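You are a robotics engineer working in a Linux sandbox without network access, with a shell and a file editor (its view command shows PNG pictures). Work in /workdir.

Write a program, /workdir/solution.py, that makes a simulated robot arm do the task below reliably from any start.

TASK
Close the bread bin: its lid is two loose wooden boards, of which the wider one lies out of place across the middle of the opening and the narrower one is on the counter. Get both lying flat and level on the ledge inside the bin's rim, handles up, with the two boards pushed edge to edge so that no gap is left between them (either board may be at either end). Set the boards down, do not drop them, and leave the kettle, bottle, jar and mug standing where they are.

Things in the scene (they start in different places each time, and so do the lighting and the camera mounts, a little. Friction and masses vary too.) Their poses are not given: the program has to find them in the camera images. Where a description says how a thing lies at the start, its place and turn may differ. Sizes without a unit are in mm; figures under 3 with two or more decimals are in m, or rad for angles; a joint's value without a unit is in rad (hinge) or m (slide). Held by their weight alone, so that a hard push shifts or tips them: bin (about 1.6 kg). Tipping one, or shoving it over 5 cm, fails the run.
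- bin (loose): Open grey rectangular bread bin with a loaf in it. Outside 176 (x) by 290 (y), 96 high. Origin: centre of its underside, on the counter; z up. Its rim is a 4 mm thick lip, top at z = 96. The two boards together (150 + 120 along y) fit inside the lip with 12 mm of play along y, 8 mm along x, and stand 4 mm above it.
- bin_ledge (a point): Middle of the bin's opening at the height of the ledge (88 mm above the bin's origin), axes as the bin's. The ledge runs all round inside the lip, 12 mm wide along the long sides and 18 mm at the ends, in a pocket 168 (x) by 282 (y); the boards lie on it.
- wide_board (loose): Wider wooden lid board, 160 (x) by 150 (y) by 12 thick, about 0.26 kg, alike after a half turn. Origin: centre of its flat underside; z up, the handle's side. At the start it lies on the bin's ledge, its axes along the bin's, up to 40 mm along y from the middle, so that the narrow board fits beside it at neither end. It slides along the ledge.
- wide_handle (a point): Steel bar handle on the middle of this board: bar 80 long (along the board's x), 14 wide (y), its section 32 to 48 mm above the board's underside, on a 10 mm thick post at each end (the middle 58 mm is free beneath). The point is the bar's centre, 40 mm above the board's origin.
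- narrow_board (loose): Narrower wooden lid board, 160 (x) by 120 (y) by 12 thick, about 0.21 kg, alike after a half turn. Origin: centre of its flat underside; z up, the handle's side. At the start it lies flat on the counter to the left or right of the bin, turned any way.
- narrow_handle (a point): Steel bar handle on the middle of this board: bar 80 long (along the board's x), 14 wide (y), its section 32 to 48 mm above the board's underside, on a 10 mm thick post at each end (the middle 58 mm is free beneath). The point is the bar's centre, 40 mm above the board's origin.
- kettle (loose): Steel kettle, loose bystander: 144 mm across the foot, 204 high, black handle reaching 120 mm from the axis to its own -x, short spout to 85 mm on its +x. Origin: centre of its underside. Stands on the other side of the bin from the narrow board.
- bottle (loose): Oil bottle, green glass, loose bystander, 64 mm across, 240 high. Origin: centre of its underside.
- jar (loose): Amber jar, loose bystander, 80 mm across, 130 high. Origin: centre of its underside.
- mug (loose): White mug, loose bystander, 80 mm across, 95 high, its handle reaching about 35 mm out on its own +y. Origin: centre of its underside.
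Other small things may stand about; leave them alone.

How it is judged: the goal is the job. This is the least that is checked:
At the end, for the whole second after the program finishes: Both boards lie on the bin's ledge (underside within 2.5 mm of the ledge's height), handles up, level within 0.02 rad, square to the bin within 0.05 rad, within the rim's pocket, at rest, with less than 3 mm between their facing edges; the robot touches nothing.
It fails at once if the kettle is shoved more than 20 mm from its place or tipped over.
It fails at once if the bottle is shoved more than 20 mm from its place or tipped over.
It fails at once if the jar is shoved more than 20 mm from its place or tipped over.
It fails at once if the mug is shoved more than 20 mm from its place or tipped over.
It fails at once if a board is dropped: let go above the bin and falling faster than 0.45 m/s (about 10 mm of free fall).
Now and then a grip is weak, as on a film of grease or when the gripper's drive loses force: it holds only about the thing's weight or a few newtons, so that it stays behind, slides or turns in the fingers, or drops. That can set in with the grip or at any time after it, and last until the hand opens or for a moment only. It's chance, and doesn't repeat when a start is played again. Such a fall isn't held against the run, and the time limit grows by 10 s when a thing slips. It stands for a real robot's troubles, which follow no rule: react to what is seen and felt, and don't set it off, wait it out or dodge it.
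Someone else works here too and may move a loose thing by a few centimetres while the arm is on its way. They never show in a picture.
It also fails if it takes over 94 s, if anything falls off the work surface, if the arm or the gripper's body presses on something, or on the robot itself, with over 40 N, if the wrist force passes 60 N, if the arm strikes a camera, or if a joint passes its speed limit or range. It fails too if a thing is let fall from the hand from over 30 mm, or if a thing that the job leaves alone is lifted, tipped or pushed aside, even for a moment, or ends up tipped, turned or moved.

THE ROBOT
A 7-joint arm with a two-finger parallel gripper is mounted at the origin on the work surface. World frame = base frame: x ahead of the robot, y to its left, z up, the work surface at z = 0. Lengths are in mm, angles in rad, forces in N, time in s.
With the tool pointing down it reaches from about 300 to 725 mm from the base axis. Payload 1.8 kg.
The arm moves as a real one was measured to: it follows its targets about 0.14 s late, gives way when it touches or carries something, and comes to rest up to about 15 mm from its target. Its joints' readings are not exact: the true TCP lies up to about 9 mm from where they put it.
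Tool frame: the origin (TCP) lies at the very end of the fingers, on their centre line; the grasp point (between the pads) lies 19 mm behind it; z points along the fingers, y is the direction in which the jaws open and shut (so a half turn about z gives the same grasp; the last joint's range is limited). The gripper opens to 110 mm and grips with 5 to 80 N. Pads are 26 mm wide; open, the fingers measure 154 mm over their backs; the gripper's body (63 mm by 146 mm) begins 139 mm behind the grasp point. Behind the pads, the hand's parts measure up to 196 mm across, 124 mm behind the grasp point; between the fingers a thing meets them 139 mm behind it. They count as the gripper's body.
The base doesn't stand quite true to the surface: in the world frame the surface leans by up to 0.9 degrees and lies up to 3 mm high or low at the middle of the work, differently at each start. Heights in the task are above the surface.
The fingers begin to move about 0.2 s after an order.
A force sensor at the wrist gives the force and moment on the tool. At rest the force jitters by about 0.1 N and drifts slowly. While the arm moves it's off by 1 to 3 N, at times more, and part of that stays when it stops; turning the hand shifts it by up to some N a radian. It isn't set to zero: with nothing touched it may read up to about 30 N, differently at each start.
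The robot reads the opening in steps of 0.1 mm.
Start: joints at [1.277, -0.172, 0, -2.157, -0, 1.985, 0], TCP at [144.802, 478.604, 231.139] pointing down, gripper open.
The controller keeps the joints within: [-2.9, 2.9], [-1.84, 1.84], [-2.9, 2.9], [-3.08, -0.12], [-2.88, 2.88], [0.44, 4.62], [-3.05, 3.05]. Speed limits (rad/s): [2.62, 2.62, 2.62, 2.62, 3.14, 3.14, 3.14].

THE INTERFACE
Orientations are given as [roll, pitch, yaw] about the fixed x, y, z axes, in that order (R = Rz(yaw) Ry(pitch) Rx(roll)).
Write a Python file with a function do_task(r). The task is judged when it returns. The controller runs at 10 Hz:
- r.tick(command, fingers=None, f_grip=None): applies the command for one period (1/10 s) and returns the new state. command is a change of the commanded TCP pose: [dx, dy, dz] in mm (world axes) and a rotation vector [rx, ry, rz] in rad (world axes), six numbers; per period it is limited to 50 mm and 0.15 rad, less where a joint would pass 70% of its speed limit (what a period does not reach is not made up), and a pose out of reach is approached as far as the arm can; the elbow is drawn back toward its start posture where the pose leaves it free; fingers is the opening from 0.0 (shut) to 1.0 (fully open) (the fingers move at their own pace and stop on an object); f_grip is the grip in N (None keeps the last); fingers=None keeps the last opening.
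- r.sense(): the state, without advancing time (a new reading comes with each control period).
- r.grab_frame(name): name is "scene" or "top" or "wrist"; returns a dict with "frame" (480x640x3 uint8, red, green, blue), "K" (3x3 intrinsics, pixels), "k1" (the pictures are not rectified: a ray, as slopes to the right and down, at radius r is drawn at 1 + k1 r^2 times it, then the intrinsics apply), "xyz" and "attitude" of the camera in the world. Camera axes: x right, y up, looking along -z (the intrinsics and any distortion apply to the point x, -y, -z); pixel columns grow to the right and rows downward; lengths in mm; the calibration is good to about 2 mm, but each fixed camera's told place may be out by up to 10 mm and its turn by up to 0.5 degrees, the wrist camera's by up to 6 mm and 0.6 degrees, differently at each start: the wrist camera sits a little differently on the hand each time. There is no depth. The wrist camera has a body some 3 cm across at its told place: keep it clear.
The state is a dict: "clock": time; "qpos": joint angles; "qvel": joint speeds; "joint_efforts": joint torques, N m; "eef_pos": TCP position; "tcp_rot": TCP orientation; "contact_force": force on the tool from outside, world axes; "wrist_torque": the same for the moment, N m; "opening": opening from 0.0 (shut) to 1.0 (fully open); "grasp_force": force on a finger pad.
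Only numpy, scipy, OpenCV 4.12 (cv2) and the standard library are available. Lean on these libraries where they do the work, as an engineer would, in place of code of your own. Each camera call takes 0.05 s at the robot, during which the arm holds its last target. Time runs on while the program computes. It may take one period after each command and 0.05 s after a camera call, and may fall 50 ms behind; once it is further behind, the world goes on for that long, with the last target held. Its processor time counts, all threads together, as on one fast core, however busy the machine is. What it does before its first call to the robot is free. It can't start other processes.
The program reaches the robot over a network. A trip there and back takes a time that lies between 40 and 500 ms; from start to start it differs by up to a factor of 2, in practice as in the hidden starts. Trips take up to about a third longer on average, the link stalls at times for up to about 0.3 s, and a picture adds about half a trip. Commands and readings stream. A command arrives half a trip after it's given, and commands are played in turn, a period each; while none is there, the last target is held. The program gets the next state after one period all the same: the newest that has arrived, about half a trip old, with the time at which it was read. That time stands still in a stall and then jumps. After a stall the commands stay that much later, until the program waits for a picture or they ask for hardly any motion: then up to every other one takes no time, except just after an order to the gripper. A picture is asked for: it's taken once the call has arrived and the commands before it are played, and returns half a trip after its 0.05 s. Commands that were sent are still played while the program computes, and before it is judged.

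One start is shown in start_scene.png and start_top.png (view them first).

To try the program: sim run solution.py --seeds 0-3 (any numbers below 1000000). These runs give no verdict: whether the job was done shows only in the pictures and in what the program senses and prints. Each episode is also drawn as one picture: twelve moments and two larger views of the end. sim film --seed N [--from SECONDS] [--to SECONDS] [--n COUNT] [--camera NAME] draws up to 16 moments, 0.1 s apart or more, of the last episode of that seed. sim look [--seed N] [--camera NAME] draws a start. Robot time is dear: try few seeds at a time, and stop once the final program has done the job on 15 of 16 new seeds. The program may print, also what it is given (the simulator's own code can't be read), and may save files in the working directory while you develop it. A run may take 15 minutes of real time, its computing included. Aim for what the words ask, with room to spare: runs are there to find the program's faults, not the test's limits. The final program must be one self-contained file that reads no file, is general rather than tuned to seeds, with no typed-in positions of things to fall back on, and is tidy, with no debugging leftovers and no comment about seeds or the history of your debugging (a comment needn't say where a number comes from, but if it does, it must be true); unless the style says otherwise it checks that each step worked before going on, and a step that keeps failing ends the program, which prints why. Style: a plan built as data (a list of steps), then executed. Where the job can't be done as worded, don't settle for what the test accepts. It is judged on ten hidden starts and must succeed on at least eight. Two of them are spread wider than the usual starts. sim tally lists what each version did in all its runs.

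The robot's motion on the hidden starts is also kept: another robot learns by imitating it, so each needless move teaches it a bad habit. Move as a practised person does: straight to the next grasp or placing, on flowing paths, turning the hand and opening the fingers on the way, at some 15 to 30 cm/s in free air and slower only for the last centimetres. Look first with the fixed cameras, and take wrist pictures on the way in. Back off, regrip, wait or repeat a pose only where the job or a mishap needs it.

View /workdir/start_scene.png

View /workdir/start_top.png

```bash
cd /workdir; ls -la; sim --help; sim run --help; sim look --help; sim film --help; nproc; python3 -V
```

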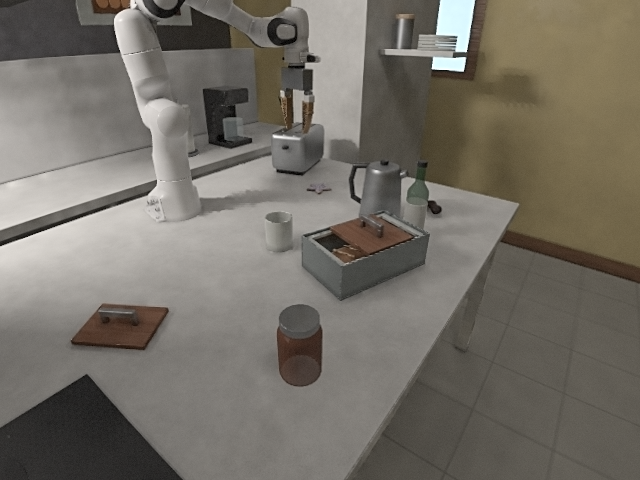

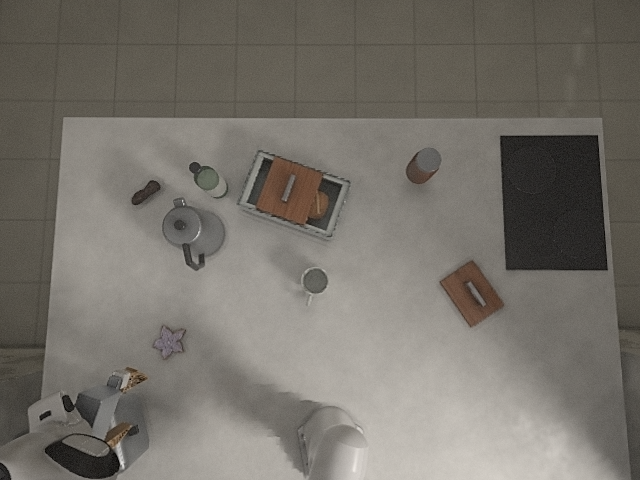

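```text
total 776
drwxr-xr-x  3 agent agent   4096 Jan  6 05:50 .
drwxr-xr-x 23 root  root    4096 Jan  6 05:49 ..
drwxr-xr-x  2 agent agent   4096 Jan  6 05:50 pics
-rw-r--r--  1 agent agent 373391 Jan  1  1970 start_scene.png
-rw-r--r--  1 agent agent 401514 Jan  1  1970 start_top.png
usage: sim [-h] {run,look,film,tally} ...

positional arguments:
  {run,look,film,tally}

options:
  -h, --help            show this help message and exit
usage: sim run [-h] [--seeds SEEDS] [--film] program

positional arguments:
  program

options:
  -h, --help     show this help message and exit
  --seeds SEEDS
  --film
usage: sim look [-h] [--seed SEED] [--camera CAMERA]

options:
  -h, --help       show this help message and exit
  --seed SEED
  --camera CAMERA
usage: sim film [-h] [--seed SEED] [--from START] [--to STOP] [--n N]
                [--camera CAMERA]

options:
  -h, --help       show this help message and exit
  --seed SEED
  --from START
  --to STOP
  --n N
  --camera CAMERA
4
Python 3.13.15
```

```bash
cd /workdir; for s in 0 1 2 3 4 5; do sim look --seed $s --camera top; done; sim look --seed 0 --camera wrist; ls pics; sim tally; python3 -c "import matplotlib" 
```

```text
picture: /workdir/pics/look_1.png
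picture: /workdir/pics/look_2.png
picture: /workdir/pics/look_3.png
picture: /workdir/pics/look_4.png
picture: /workdir/pics/look_5.png
picture: /workdir/pics/look_6.png
picture: /workdir/pics/look_7.png
look_1.png
look_2.png
look_3.png
look_4.png
look_5.png
look_6.png
look_7.png
no runs yet
Traceback (most recent call last):
  File "<string>", line 1, in <module>
    import matplotlib
ModuleNotFoundError: No module named 'matplotlib'
```

```bash
cd /workdir; python3 -c "
import cv2,numpy as np
I=[cv2.imread(f'pics/look_{i}.png') for i in range(1,8)]
print([i.shape for i in I])
cv2.imwrite('m.png',np.vstack([np.hstack(I[0:3]),np.hstack(I[3:6])]))"
```

View /workdir/m.png

View /workdir/pics/look_7.png

```text
[(480, 640, 3), (480, 640, 3), (480, 640, 3), (480, 640, 3), (480, 640, 3), (480, 640, 3), (480, 640, 3)]
```

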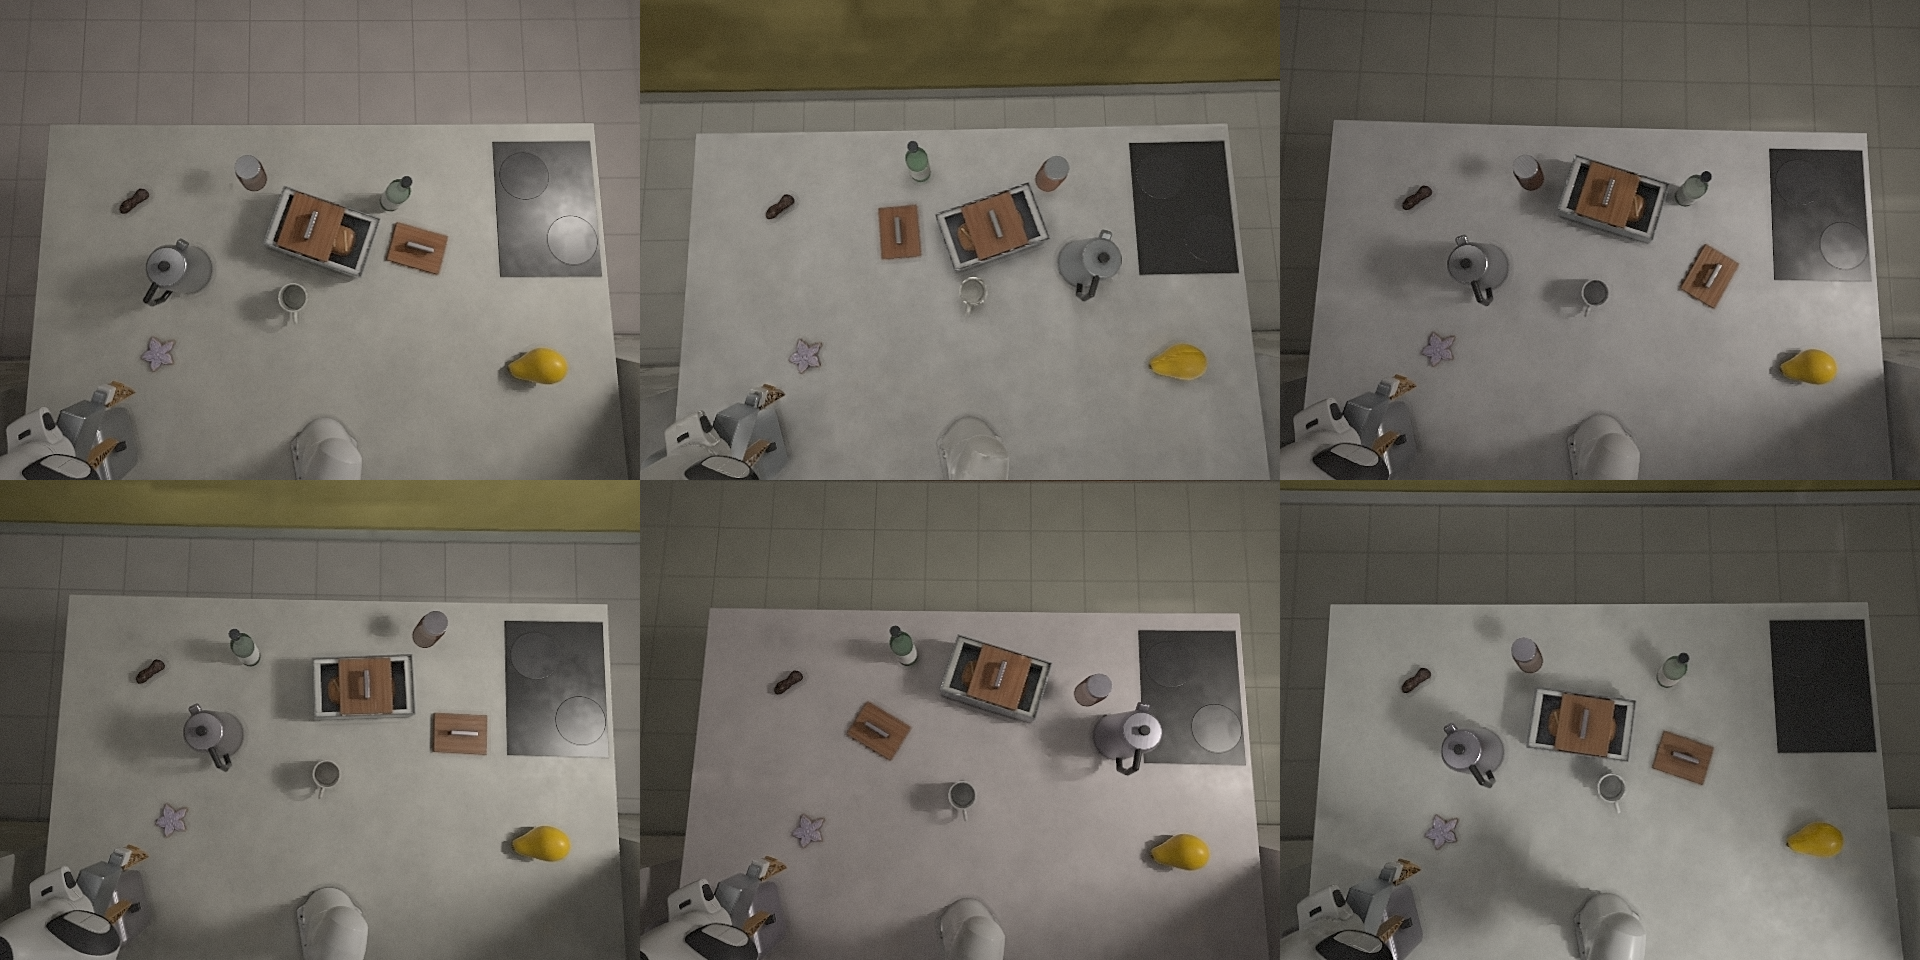

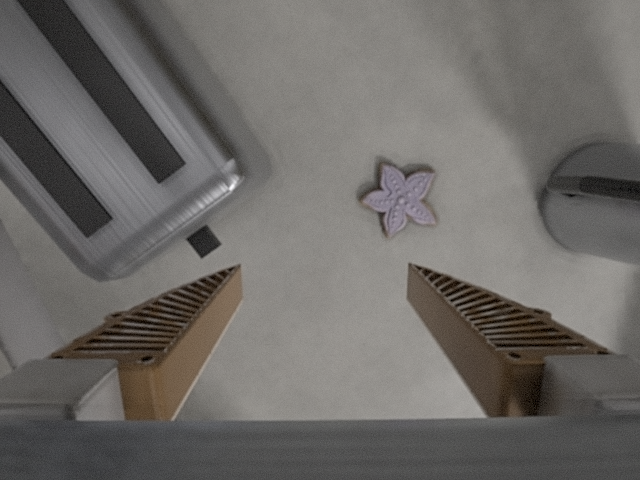

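```bash
cd /workdir; mkdir -p data; cat > grab.py <<'E'
import pickle,time,numpy as np
def do_task(r):
    s=r.sense()
    d={n:r.grab_frame(n) for n in('top','scene','wrist')}
    d['s']=s
    np.set_printoptions(precision=4,suppress=True)
    print(s)
    for n in('top','scene','wrist'): print(n,{k:v for k,v in d[n].items() if k!='frame'})
    print(r.sense()['clock'])
    pickle.dump(d,open('/workdir/data/g_%d.pkl'%int(time.time()*1000),'wb'))
E
time sim run grab.py --seeds 0-7; ls data
```

```text
seed 0: ran (2.58 s)
  peaks (forces smoothed over 0.04 s; joint_speed as a share of its limit): {'wrist_N': 0.05, 'joint_speed': 0.0}
  printed:
    {'clock': 0.0, 'qpos': array([ 1.277 , -0.1711, -0.0013, -2.1562, -0.    ,  1.9852,  0.    ]), 'qvel': array([-0.0038, -0.0011, -0.0028,  0.0003,  0.0017,  0.0056,  0.0007]), 'joint_efforts': array([  0.0774, -27.3353,   0.0012,  25.0239,   0.723 ,   2.6024,
            -0.0409]), 'eef_pos': array([145.4686, 478.6113, 231.0539]), 'tcp_rot': array([-3.1414, -0.    ,  1.2757]), 'contact_force': array([ 2.4075,  4.5754, -7.6605]), 'wrist_torque': array([ 0.1176, -0.1462, -0.0517]), 'grasp_force': 0.0, 'opening': 1.0004343891402716}
    top {'K': array([[408.3087,   0.    , 317.9202],
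           [  0.    , 408.3087, 236.698 ],
           [  0.    ,   0.    ,   1.    ]]), 'k1': 0.018717938162968767, 'xyz': array([ 447.0946,    7.9194, 1236.3301]), 'attitude': array([ 0.1225,  0.0067, -1.581 ])}
    scene {'K': array([[360.2422,   0.    , 318.1348],
           [  0.    , 360.2422, 234.6087],
           [  0.    ,   0.    ,   1.    ]]), 'k1': -0.06566657319279051, 'xyz': array([1045.4414, -646.0484,  559.0968]), 'attitude': array([ 1.0632, -0.0059,  0.6148])}
    wrist {'K': array([[344.2161,   0.    , 320.5623],
           [  0.    , 344.2161, 243.9774],
           [  0.    ,   0.    ,   1.    ]]), 'k1': -0.020505268405702815, 'xyz': array([164.6729, 544.31  , 452.6263]), 'attitude': array([-0.2102,  0.0008, -0.2942])}
    1.1167
seed 1: ran (2.43 s)
  peaks (forces smoothed over 0.04 s; joint_speed as a share of its limit): {'wrist_N': 0.05, 'joint_speed': 0.0}
  printed:
    {'clock': 0.0, 'qpos': array([ 1.277 , -0.1711, -0.0013, -2.1562,  0.    ,  1.9852, -0.    ]), 'qvel': array([-0.0034,  0.    ,  0.0042,  0.0032,  0.0023,  0.0031,  0.0017]), 'joint_efforts': array([ -0.1721, -26.9676,  -0.2902,  25.109 ,   0.7156,   2.6419,
            -0.0413]), 'eef_pos': array([145.4672, 478.6163, 231.05  ]), 'tcp_rot': array([-3.1414, -0.    ,  1.2757]), 'contact_force': array([ 0.667 , -4.3988, -1.9764]), 'wrist_torque': array([-0.0482,  0.0089, -0.0481]), 'grasp_force': 0.0, 'opening': 1.0004343891402716}
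    top {'K': array([[408.3087,   0.    , 317.9202],
           [  0.    , 408.3087, 236.698 ],
           [  0.    ,   0.    ,   1.    ]]), 'k1': 0.018717938162968767, 'xyz': array([ 439.8827,   31.3541, 1253.2868]), 'attitude': array([ 0.1199,  0.0049, -1.5908])}
    scene {'K': array([[360.2422,   0.    , 318.1348],
           [  0.    , 360.2422, 234.6087],
           [  0.    ,   0.    ,   1.    ]]), 'k1': -0.06566657319279051, 'xyz': array([1056.2301, -661.1786,  514.4523]), 'attitude': array([1.1051, 0.0012, 0.6036])}
    wrist {'K': array([[344.2161,   0.    , 320.5623],
           [  0.    , 344.2161, 243.9774],
           [  0.    ,   0.    ,   1.    ]]), 'k1': -0.020505268405702815, 'xyz': array([164.671 , 544.3117, 452.6245]), 'attitude': array([-0.2102,  0.0008, -0.2942])}
    1.0167
seed 2: ran (2.33 s)
  peaks (forces smoothed over 0.04 s; joint_speed as a share of its limit): {'wrist_N': 0.05, 'joint_speed': 0.0}
  printed:
    {'clock': 0.0, 'qpos': array([ 1.277 , -0.1711, -0.0013, -2.1562, -0.    ,  1.9852,  0.    ]), 'qvel': array([ 0.0023,  0.0012,  0.0024, -0.0027,  0.0018,  0.0016,  0.0002]), 'joint_efforts': array([  0.1382, -27.4171,   0.0683,  25.0047,   0.7269,   2.594 ,
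            -0.0456]), 'eef_pos': array([145.4687, 478.6169, 231.0526]), 'tcp_rot': array([-3.1414, -0.    ,  1.2757]), 'contact_force': array([-0.1805, -1.6458, -6.5838]), 'wrist_torque': array([ 0.0523,  0.095 , -0.0261]), 'grasp_force': 0.0, 'opening': 1.0004343891402716}
    top {'K': array([[408.3087,   0.    , 317.9202],
           [  0.    , 408.3087, 236.698 ],
           [  0.    ,   0.    ,   1.    ]]), 'k1': 0.018717938162968767, 'xyz': array([ 435.93  ,   32.2438, 1260.558 ]), 'attitude': array([ 0.1319, -0.0153, -1.557 ])}
    scene {'K': array([[360.2422,   0.    , 318.1348],
           [  0.    , 360.2422, 234.6087],
           [  0.    ,   0.    ,   1.    ]]), 'k1': -0.06566657319279051, 'xyz': array([1061.8857, -637.6051,  537.7384]), 'attitude': array([1.0654, 0.0124, 0.6245])}
    wrist {'K': array([[344.2161,   0.    , 320.5623],
           [  0.    , 344.2161, 243.9774],
           [  0.    ,   0.    ,   1.    ]]), 'k1': -0.020505268405702815, 'xyz': array([164.6818, 544.3099, 452.6234]), 'attitude': array([-0.2102,  0.0008, -0.2942])}
    0.9
seed 3: ran (2.2 s)
  peaks (forces smoothed over 0.04 s; joint_speed as a share of its limit): {'wrist_N': 0.04, 'joint_speed': 0.0}
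  printed:
    {'clock': 0.0, 'qpos': array([ 1.277 , -0.1711, -0.0014, -2.1562,  0.    ,  1.9852,  0.    ]), 'qvel': array([ 0.0004,  0.0018, -0.0007, -0.0016, -0.    , -0.0021,  0.0001]), 'joint_efforts': array([  0.5104, -27.3481,   0.4996,  25.0138,   0.7506,   2.6032,
            -0.041 ]), 'eef_pos': array([145.4837, 478.6093, 231.0519]), 'tcp_rot': array([-3.1414, -0.    ,  1.2756]), 'contact_force': array([2.1708, 0.02  , 0.2588]), 'wrist_torque': array([ 0.0004, -0.0313, -0.0188]), 'grasp_force': 0.0, 'opening': 1.0004343891402716}
    top {'K': array([[408.3087,   0.    , 317.9202],
           [  0.    , 408.3087, 236.698 ],
           [  0.    ,   0.    ,   1.    ]]), 'k1': 0.018717938162968767, 'xyz': array([ 433.0737,   23.3801, 1257.0937]), 'attitude': array([ 0.1124,  0.0096, -1.5472])}
    scene {'K': array([[360.2422,   0.    , 318.1348],
           [  0.    , 360.2422, 234.6087],
           [  0.    ,   0.    ,   1.    ]]), 'k1': -0.06566657319279051, 'xyz': array([1055.713 , -648.8718,  547.4251]), 'attitude': array([ 1.0506, -0.0094,  0.6251])}
    wrist {'K': array([[344.2161,   0.    , 320.5623],
           [  0.    , 344.2161, 243.9774],
           [  0.    ,   0.    ,   1.    ]]), 'k1': -0.020505268405702815, 'xyz': array([164.6945, 544.3036, 452.6245]), 'attitude': array([-0.2102,  0.0008, -0.2943])}
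    0.825
seed 4: ran (2.18 s)
  peaks (forces smoothed over 0.04 s; joint_speed as a share of its limit): {'wrist_N': 0.03, 'joint_speed': 0.0}
  printed:
    {'clock': 0.0, 'qpos': array([ 1.277 , -0.1711, -0.0013, -2.1562,  0.    ,  1.9852, -0.    ]), 'qvel': array([-0.0013, -0.0014, -0.0014,  0.0011,  0.0015, -0.0004,  0.0003]), 'joint_efforts': array([ -0.0634, -26.9561,  -0.1705,  25.11  ,   0.7179,   2.6484,
            -0.0471]), 'eef_pos': array([145.4667, 478.619 , 231.0535]), 'tcp_rot': array([-3.1414, -0.    ,  1.2757]), 'contact_force': array([-5.4353, -0.4807, -1.6291]), 'wrist_torque': array([ 0.0105,  0.1658, -0.0561]), 'grasp_force': 0.0, 'opening': 1.0004343891402716}
    top {'K': array([[408.3087,   0.    , 317.9202],
           [  0.    , 408.3087, 236.698 ],
           [  0.    ,   0.    ,   1.    ]]), 'k1': 0.018717938162968767, 'xyz': array([ 437.265 ,   19.9636, 1257.5486]), 'attitude': array([ 0.1259,  0.0122, -1.5616])}
    scene {'K': array([[360.2422,   0.    , 318.1348],
           [  0.    , 360.2422, 234.6087],
           [  0.    ,   0.    ,   1.    ]]), 'k1': -0.06566657319279051, 'xyz': array([1065.8312, -621.1891,  548.9833]), 'attitude': array([1.0858, 0.0215, 0.6388])}
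    wrist {'K': array([[344.2161,   0.    , 320.5623],
           [  0.    , 344.2161, 243.9774],
           [  0.    ,   0.    ,   1.    ]]), 'k1': -0.020505268405702815, 'xyz': array([164.6706, 544.3109, 452.624 ]), 'attitude': array([-0.2102,  0.0008, -0.2942])}
    0.8
seed 5: ran (2.64 s)
  peaks (forces smoothed over 0.04 s; joint_speed as a share of its limit): {'wrist_N': 0.05, 'joint_speed': 0.0}
  printed:
    {'clock': 0.0, 'qpos': array([ 1.277 , -0.1711, -0.0013, -2.1562,  0.    ,  1.9852, -0.    ]), 'qvel': array([-0.0018, -0.0035,  0.001 ,  0.    ,  0.0016, -0.0046, -0.0022]), 'joint_efforts': array([  0.0466, -27.4656,  -0.0377,  24.9881,   0.7175,   2.5881,
            -0.0389]), 'eef_pos': array([145.4654, 478.6093, 231.05  ]), 'tcp_rot': array([-3.1414, -0.    ,  1.2757]), 'contact_force': array([ 1.0254, -5.3737, -1.0585]), 'wrist_torque': array([-0.3149, -0.1023,  0.2249]), 'grasp_force': 0.0, 'opening': 1.0004343891402716}
    top {'K': array([[408.3087,   0.    , 317.9202],
           [  0.    , 408.3087, 236.698 ],
           [  0.    ,   0.    ,   1.    ]]), 'k1': 0.018717938162968767, 'xyz': array([ 436.6946,   24.8569, 1241.3578]), 'attitude': array([ 0.1189, -0.0042, -1.5896])}
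    scene {'K': array([[360.2422,   0.    , 318.1348],
           [  0.    , 360.2422, 234.6087],
           [  0.    ,   0.    ,   1.    ]]), 'k1': -0.06566657319279051, 'xyz': array([1053.6787, -658.0101,  536.563 ]), 'attitude': array([ 1.0855, -0.0228,  0.6102])}
    wrist {'K': array([[344.2161,   0.    , 320.5623],
           [  0.    , 344.2161, 243.9774],
           [  0.    ,   0.    ,   1.    ]]), 'k1': -0.020505268405702815, 'xyz': array([164.6776, 544.3112, 452.6245]), 'attitude': array([-0.2102,  0.0008, -0.2942])}
    1.2333
seed 6: ran (2.38 s)
  peaks (forces smoothed over 0.04 s; joint_speed as a share of its limit): {'wrist_N': 0.05, 'joint_speed': 0.0}
  printed:
    {'clock': 0.0, 'qpos': array([ 1.277 , -0.1711, -0.0013, -2.1562, -0.    ,  1.9852, -0.    ]), 'qvel': array([ 0.0001, -0.0017, -0.001 ,  0.0015,  0.0009, -0.0009,  0.0004]), 'joint_efforts': array([ -0.1473, -27.0796,  -0.2679,  25.0802,   0.7081,   2.6311,
            -0.0441]), 'eef_pos': array([145.4726, 478.6169, 231.0545]), 'tcp_rot': array([-3.1414, -0.    ,  1.2757]), 'contact_force': array([-2.367 ,  6.1051,  0.6753]), 'wrist_torque': array([0.1611, 0.0565, 0.0548]), 'grasp_force': 0.0, 'opening': 1.0004343891402716}
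    top {'K': array([[408.3087,   0.    , 317.9202],
           [  0.    , 408.3087, 236.698 ],
           [  0.    ,   0.    ,   1.    ]]), 'k1': 0.018717938162968767, 'xyz': array([ 475.1047,   12.6029, 1250.9057]), 'attitude': array([ 0.0976, -0.0023, -1.5565])}
    scene {'K': array([[360.2422,   0.    , 318.1348],
           [  0.    , 360.2422, 234.6087],
           [  0.    ,   0.    ,   1.    ]]), 'k1': -0.06566657319279051, 'xyz': array([1053.8039, -645.2288,  549.7083]), 'attitude': array([1.077 , 0.0017, 0.612 ])}
    wrist {'K': array([[344.2161,   0.    , 320.5623],
           [  0.    , 344.2161, 243.9774],
           [  0.    ,   0.    ,   1.    ]]), 'k1': -0.020505268405702815, 'xyz': array([164.671 , 544.3113, 452.6245]), 'attitude': array([-0.2102,  0.0008, -0.2942])}
    0.95
seed 7: ran (2.51 s)
  peaks (forces smoothed over 0.04 s; joint_speed as a share of its limit): {'wrist_N': 0.03, 'joint_speed': 0.0}
  printed:
    {'clock': 0.0, 'qpos': array([ 1.277 , -0.1711, -0.0014, -2.1562,  0.    ,  1.9852, -0.    ]), 'qvel': array([-0.0001,  0.0007,  0.0032, -0.0019,  0.0015,  0.0018, -0.0013]), 'joint_efforts': array([  0.2491, -27.5062,   0.185 ,  24.989 ,   0.7298,   2.5798,
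            -0.0406]), 'eef_pos': array([145.4745, 478.6052, 231.0461]), 'tcp_rot': array([-3.1414, -0.    ,  1.2757]), 'contact_force': array([ 1.2863, -4.2846,  0.4683]), 'wrist_torque': array([-0.0969, -0.0248,  0.0143]), 'grasp_force': 0.0, 'opening': 1.0004343891402716}
    top {'K': array([[408.3087,   0.    , 317.9202],
           [  0.    , 408.3087, 236.698 ],
           [  0.    ,   0.    ,   1.    ]]), 'k1': 0.018717938162968767, 'xyz': array([ 411.4202,    3.7182, 1236.7623]), 'attitude': array([ 0.147 ,  0.0247, -1.5391])}
    scene {'K': array([[360.2422,   0.    , 318.1348],
           [  0.    , 360.2422, 234.6087],
           [  0.    ,   0.    ,   1.    ]]), 'k1': -0.06566657319279051, 'xyz': array([1034.8121, -661.5614,  516.8831]), 'attitude': array([1.0931, 0.0152, 0.5819])}
    wrist {'K': array([[344.2161,   0.    , 320.5623],
           [  0.    , 344.2161, 243.9774],
           [  0.    ,   0.    ,   1.    ]]), 'k1': -0.020505268405702815, 'xyz': array([164.6799, 544.3053, 452.6215]), 'attitude': array([-0.2102,  0.0008, -0.2942])}
    1.0917
8 run
g_1799214668854.pkl
g_1799214669009.pkl
g_1799214669123.pkl
g_1799214669542.pkl
g_1799214675074.pkl
g_1799214675490.pkl
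g_1799214676668.pkl
g_1799214676897.pkl

real	0m14.275s
user	0m0.056s
sys	0m0.004s
```

```bash
cd /workdir; python3 -c "
import cv2,numpy as np,pickle,glob
D=[pickle.load(open(f,'rb')) for f in sorted(glob.glob('data/g_*'))]
I=[d['scene']['frame'][:,:,::-1] for d in D]
cv2.imwrite('m.png',np.vstack([np.hstack(I[0:3]),np.hstack(I[3:6])]))
I=[cv2.resize(d['top']['frame'][120:320,190:490,::-1],None,fx=3,fy=3,interpolation=cv2.INTER_CUBIC) for d in D]
cv2.imwrite('m2.png',np.vstack([np.hstack(I[0:2]),np.hstack(I[2:4])]))
"
```

View /workdir/m.png

View /workdir/m2.png

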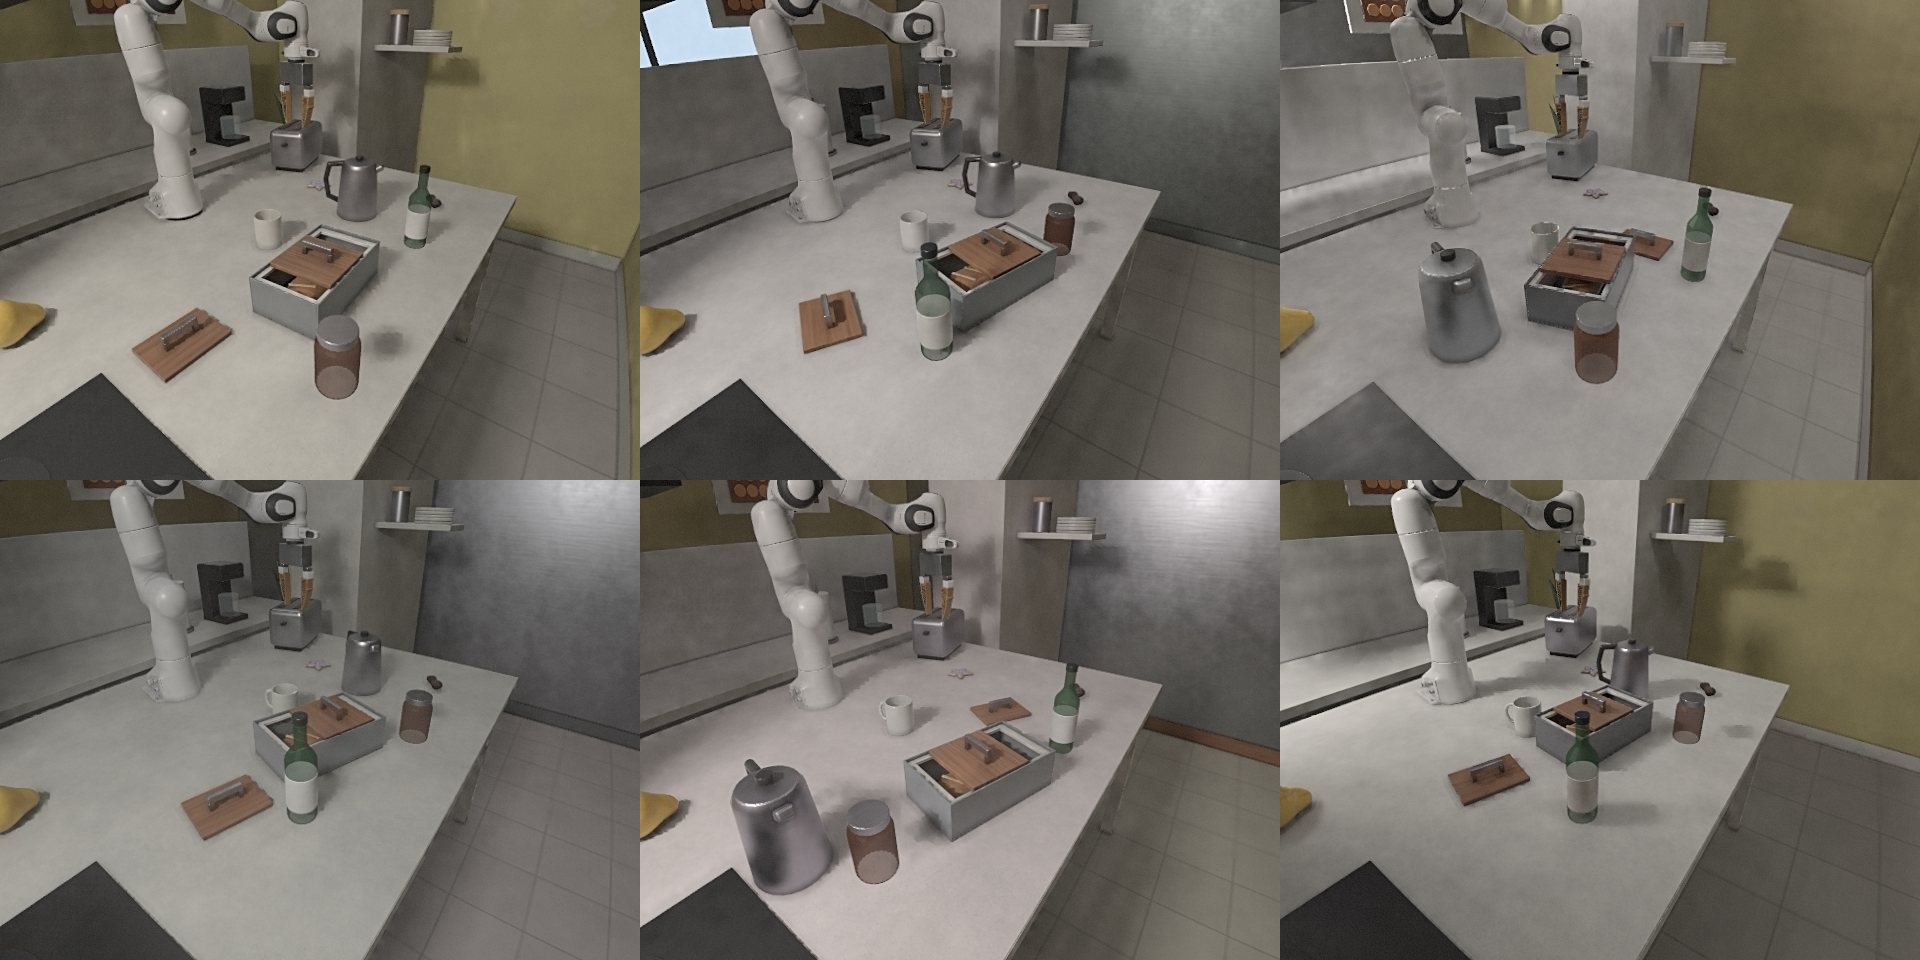

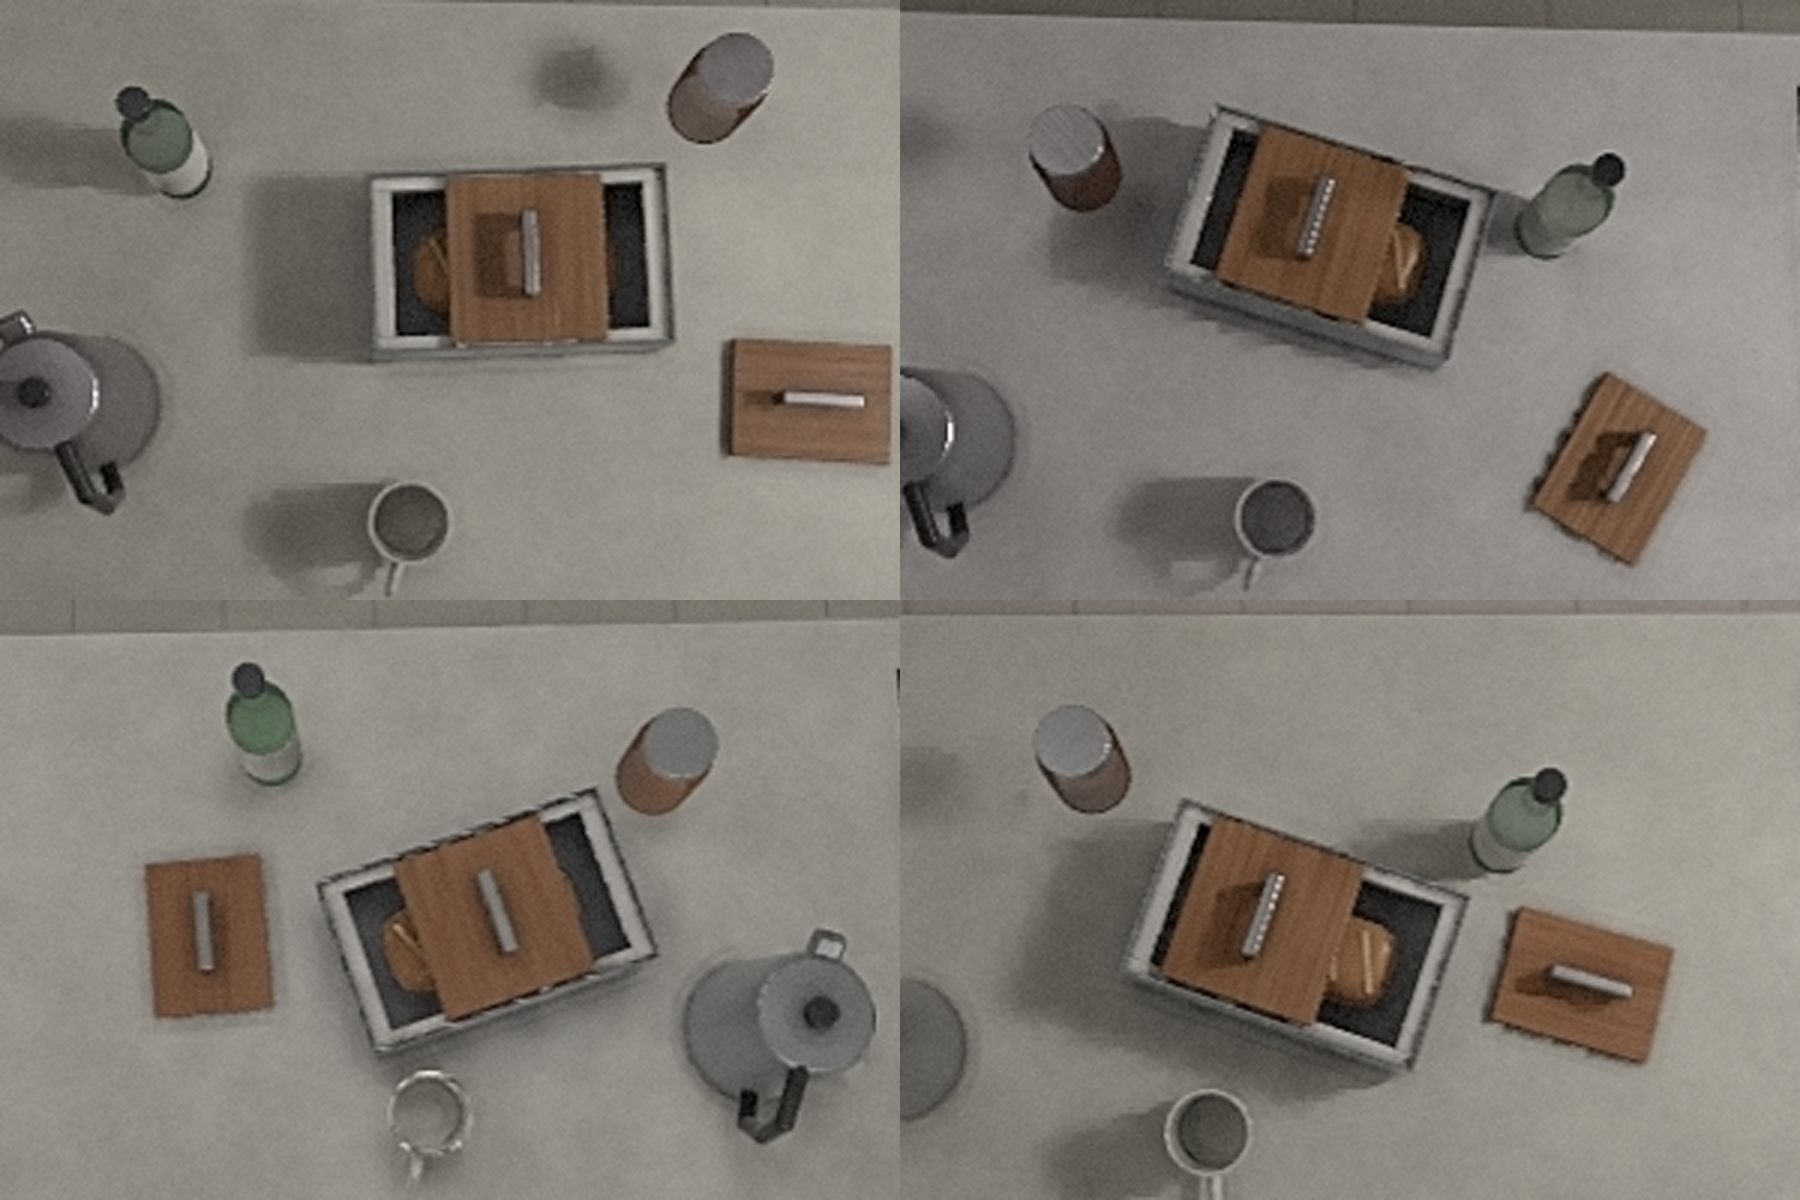

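```bash
cd /workdir; cat > p0.py <<'E'
import numpy as np, cv2
from scipy.spatial.transform import Rotation as Rot
class View:
    def __init__(s,f):
        s.rgb=f['frame'];s.K=np.array(f['K']);s.k1=f['k1'];s.pos=np.array(f['xyz'],float)
        s.R=Rot.from_euler('xyz',f['attitude']).as_matrix()@np.diag([1,-1,-1.])
        c=s.rgb.astype(np.float32)
        s.grey=c.mean(2)
        s.wood=(c[...,0]-c[...,1])/(s.grey+10)
    def project(s,P):
        q=(P-s.pos)@s.R; u=q[...,:2]/q[...,2:]
        u=u*(1+s.k1*(u*u).sum(-1,keepdims=True))
        return u*[s.K[0,0],s.K[1,1]]+s.K[:2,2]
    def plan(s,img,c,half,z,step):
        xs=np.arange(-half[0],half[0]+1,step)+c[0];ys=np.arange(-half[1],half[1]+1,step)+c[1]
        X,Y=np.meshgrid(xs,ys);p=s.project(np.dstack([X,Y,np.full_like(X,z)]).astype(float)).astype(np.float32)
        return cv2.remap(img,p,None,cv2.INTER_LINEAR),xs,ys
def find(v,w,z):
    m=np.clip((v.wood-.15)/.15,0,1).astype(np.float32)
    im,xs,ys=v.plan(m,(480,0),(380,680),z,5)
    g=np.arange(-115,116,5);X,Y=np.meshgrid(g,g);best=(-9,)
    for a in np.arange(0,np.pi,np.pi/36):
        x=abs(X*np.cos(a)+Y*np.sin(a));y=abs(-X*np.sin(a)+Y*np.cos(a))
        d=np.maximum(x-80,y-w/2)
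        T=np.where(d<0,1.,np.where(d<15,-1.,0));T[(x<40)&(y<10)]=-1
        sc=cv2.matchTemplate(im,(T/T.clip(0).sum()).astype(np.float32),cv2.TM_CCORR)
        _,mx,_,l=cv2.minMaxLoc(sc)
        if mx>best[0]:best=(mx,xs[l[0]+23],ys[l[1]+23],a)
    return best
E
python3 -c "
from p0 import *
import pickle,glob,time
D=[pickle.load(open(f,'rb')) for f in sorted(glob.glob('data/g_*'))]
o=[]
for d in D:
    v=View(d['top']);t=time.time();print(np.round(find(v,150,100),2),np.round(find(v,120,12),2),time.time()-t)
    o.append(np.clip(v.wood*400+50,0,255).astype('uint8'))
o[5]=np.clip(View(D[0]['wrist']).wood*400+50,0,255).astype('uint8')
cv2.imwrite('m.png',np.vstack([np.hstack(o[0:3]),np.hstack(o[3:6])]))
I=[cv2.resize(d['wrist']['frame'][240:340,200:440,::-1],None,fx=4,fy=4,interpolation=cv2.INTER_CUBIC) for d in D]
cv2.imwrite('m2.png',np.vstack([np.hstack(I[i:i+2]) for i in (0,2,4,6)]))
"
```

View /workdir/m.png

View /workdir/m2.png

```text
[   0.78  655.   -100.      0.  ] [ 6.40e-01  6.75e+02 -1.10e+02  9.00e-02] 0.0897667407989502
[  0.81 715.   -10.     2.79] [   0.76  485.   -325.      2.62] 0.0826869010925293
[ 8.2e-01  6.1e+02 -7.0e+01  3.5e-01] [8.70e-01 6.10e+02 2.15e+02 9.00e-02] 0.07784581184387207
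[  0.82 615.    40.     2.79] [   0.85  560.   -280.      1.31] 0.06668281555175781
[  0.8  705.   -85.     2.88] [  0.88 550.   280.     1.05] 0.06607699394226074
[  0.78 550.    55.     2.97] [   0.75  455.   -235.      1.22] 0.0667266845703125
[  0.7  595.   -45.     3.05] [ 5.40e-01  5.55e+02 -3.70e+02  5.20e-01] 0.06669449806213379
[  0.79 715.   -30.     2.97] [  0.84 480.   310.     2.53] 0.06611418724060059
```

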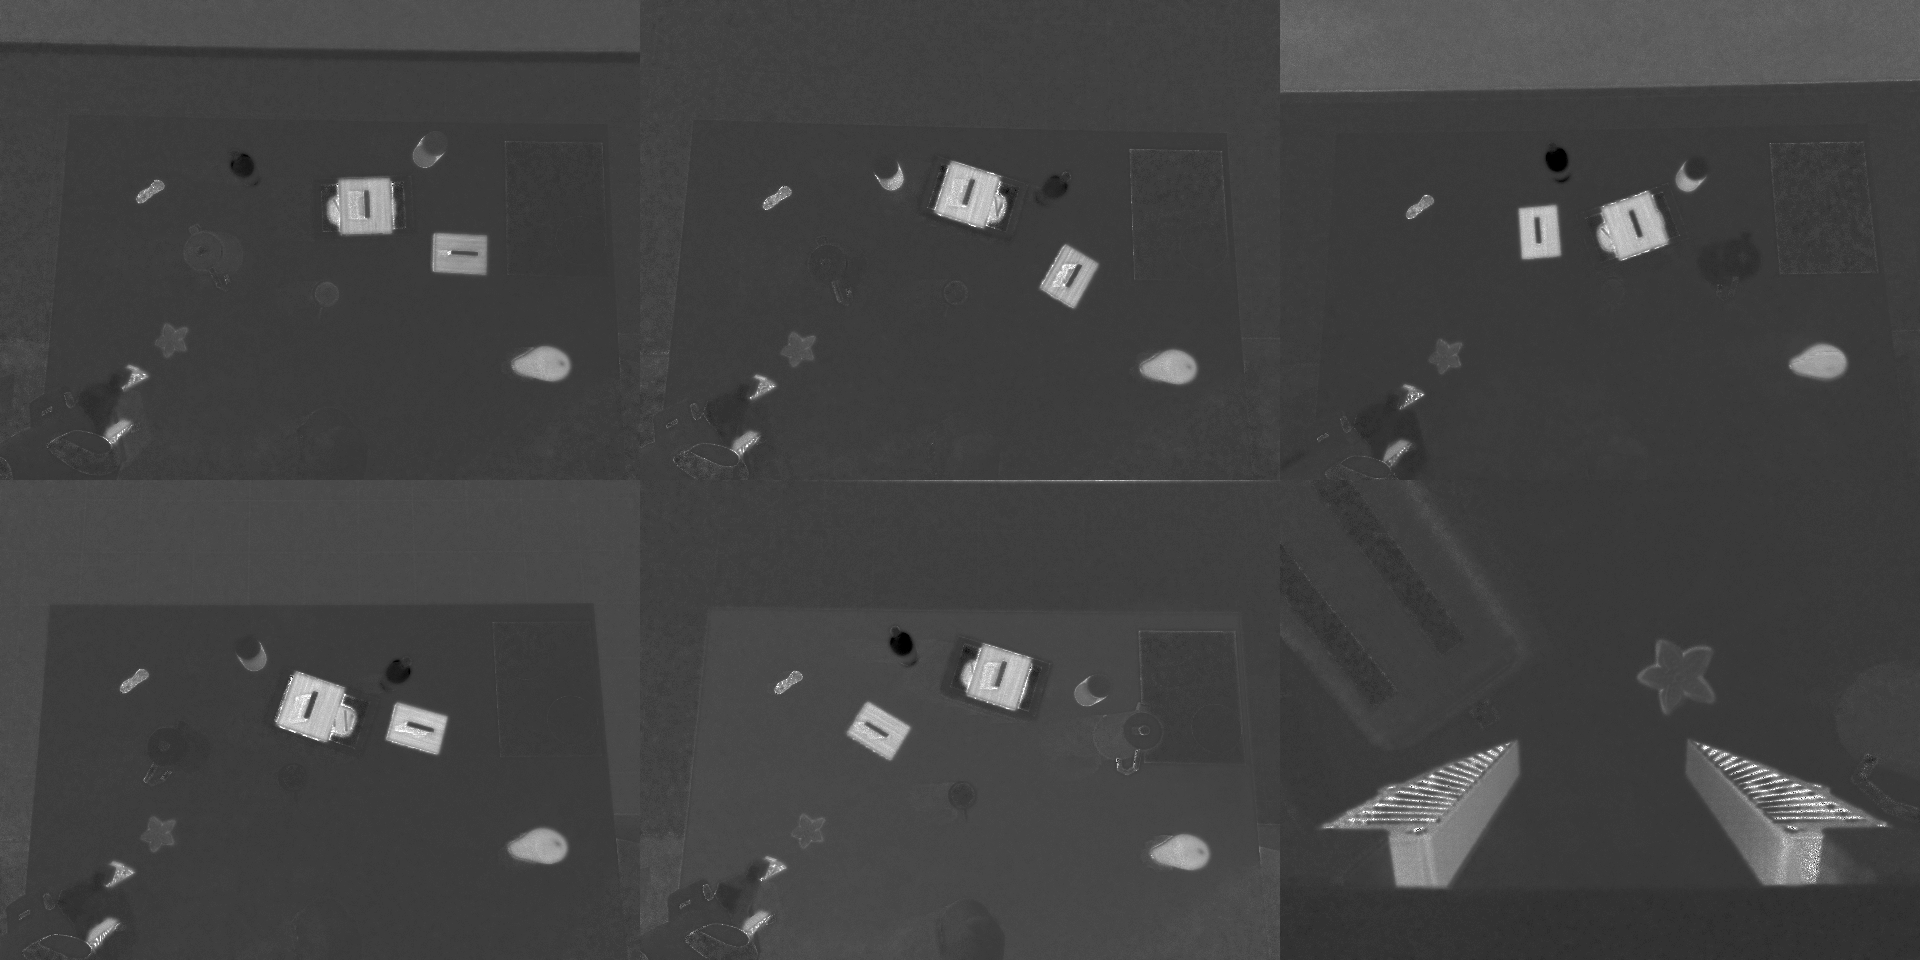

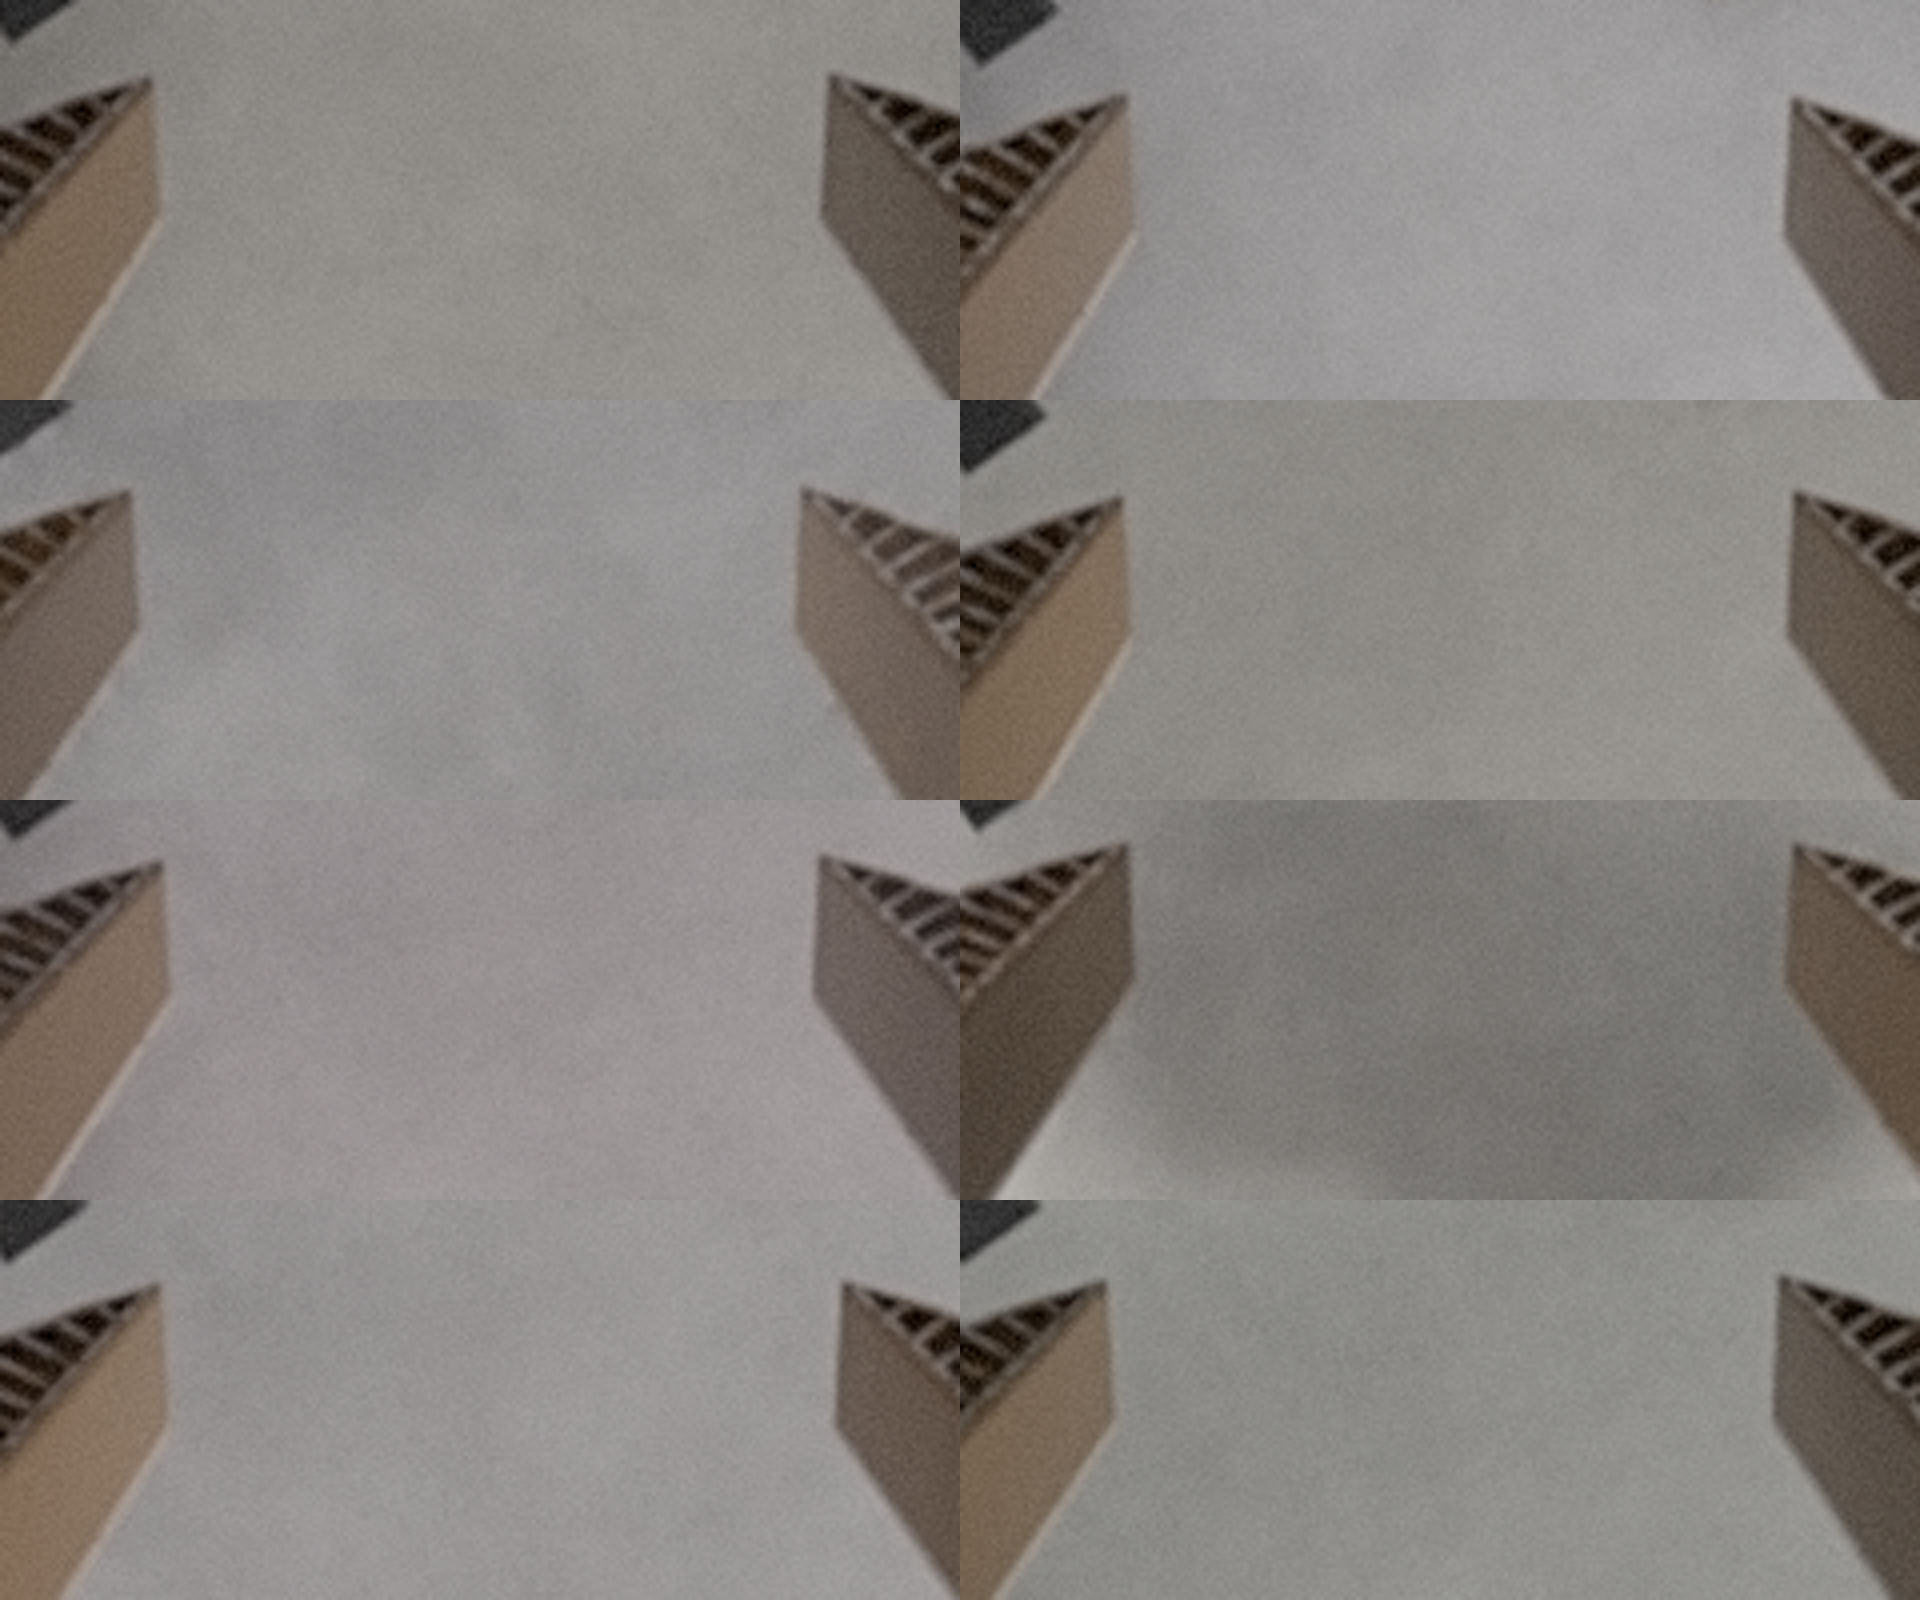

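```bash
cd /workdir; (cat p0.py; cat <<'E'
import pickle,time
def do_task(r):
    s=r.sense();L=[];F=[]
    def pic(n='wrist'):
        f=r.grab_frame(n);F.append((n,f,r.sense(),len(L)));return f
    v=View(pic('top'));pic()
    W=find(v,150,100);N=find(v,120,12)
    cur=np.r_[s['eef_pos'],s['tcp_rot'][2]]
    def tick(t,fing=None):
        d=t-cur;cur[:]=t
        L.append((cur.copy(),r.tick([*d[:3],0,0,d[3]],fing),time.process_time()))
    def go(t,T,fing=None,hold=0):
        a=cur.copy();n=int(T*10)
        for i in range(1,n+1):
            u=i/n;tick(a+(np.array(t)-a)*(u**3*(10-15*u+6*u*u)),fing)
        for i in range(hold):tick(cur.copy())
    w=lambda a:(a+np.pi/2)%np.pi-np.pi/2
    y=w(W[3])
    go([350,250,300,.7],1.6)
    go([W[1]-40,W[2],260,y],2,.5);pic();go(cur.copy(),.8);pic()
    go([W[1],W[2],170,y],1.2,hold=8);pic()
    e=np.array([-np.sin(y),np.cos(y),0,0])
    for k in range(30):tick(cur+e*.5)
    go(cur.copy(),.6)
    for k in range(30):tick(cur-e*.5)
    go(cur.copy(),.6)
    go(cur+e*60,1,.13,hold=10);pic()
    go([480,W[2],280,y],1.2,.5)
    go([N[1],N[2],280,w(N[3])],2);pic()
    go([N[1],N[2],110,w(N[3])],1.5,hold=8);pic()
    pickle.dump((L,F,W,N),open('/workdir/data/e_%d.pkl'%int(time.time()*1000),'wb'))
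E
) > ex.py; sim run ex.py --seeds 2; sim run ex.py --seeds 1; ls data pics
```

```text
seed 2: ran (25.56 s)
  peaks (forces smoothed over 0.04 s; joint_speed as a share of its limit): {'wrist_N': 2.35, 'joint_speed': 0.53}; upsets: ['narrow_board was moved 19 mm at 22.6 s']
seed 2 drawn, picture: /workdir/pics/film_9_2.png
1 run
seed 1: ran (25.59 s)
  peaks (forces smoothed over 0.04 s; joint_speed as a share of its limit): {'wrist_N': 1.73, 'joint_speed': 0.24}
seed 1 drawn, picture: /workdir/pics/film_10_1.png
1 run
data:
e_1799214857136.pkl
e_1799214886086.pkl
g_1799214668854.pkl
g_1799214669009.pkl
g_1799214669123.pkl
g_1799214669542.pkl
g_1799214675074.pkl
g_1799214675490.pkl
g_1799214676668.pkl
g_1799214676897.pkl

pics:
film_10_1.png
film_9_2.png
look_1.png
look_2.png
look_3.png
look_4.png
look_5.png
look_6.png
look_7.png
```

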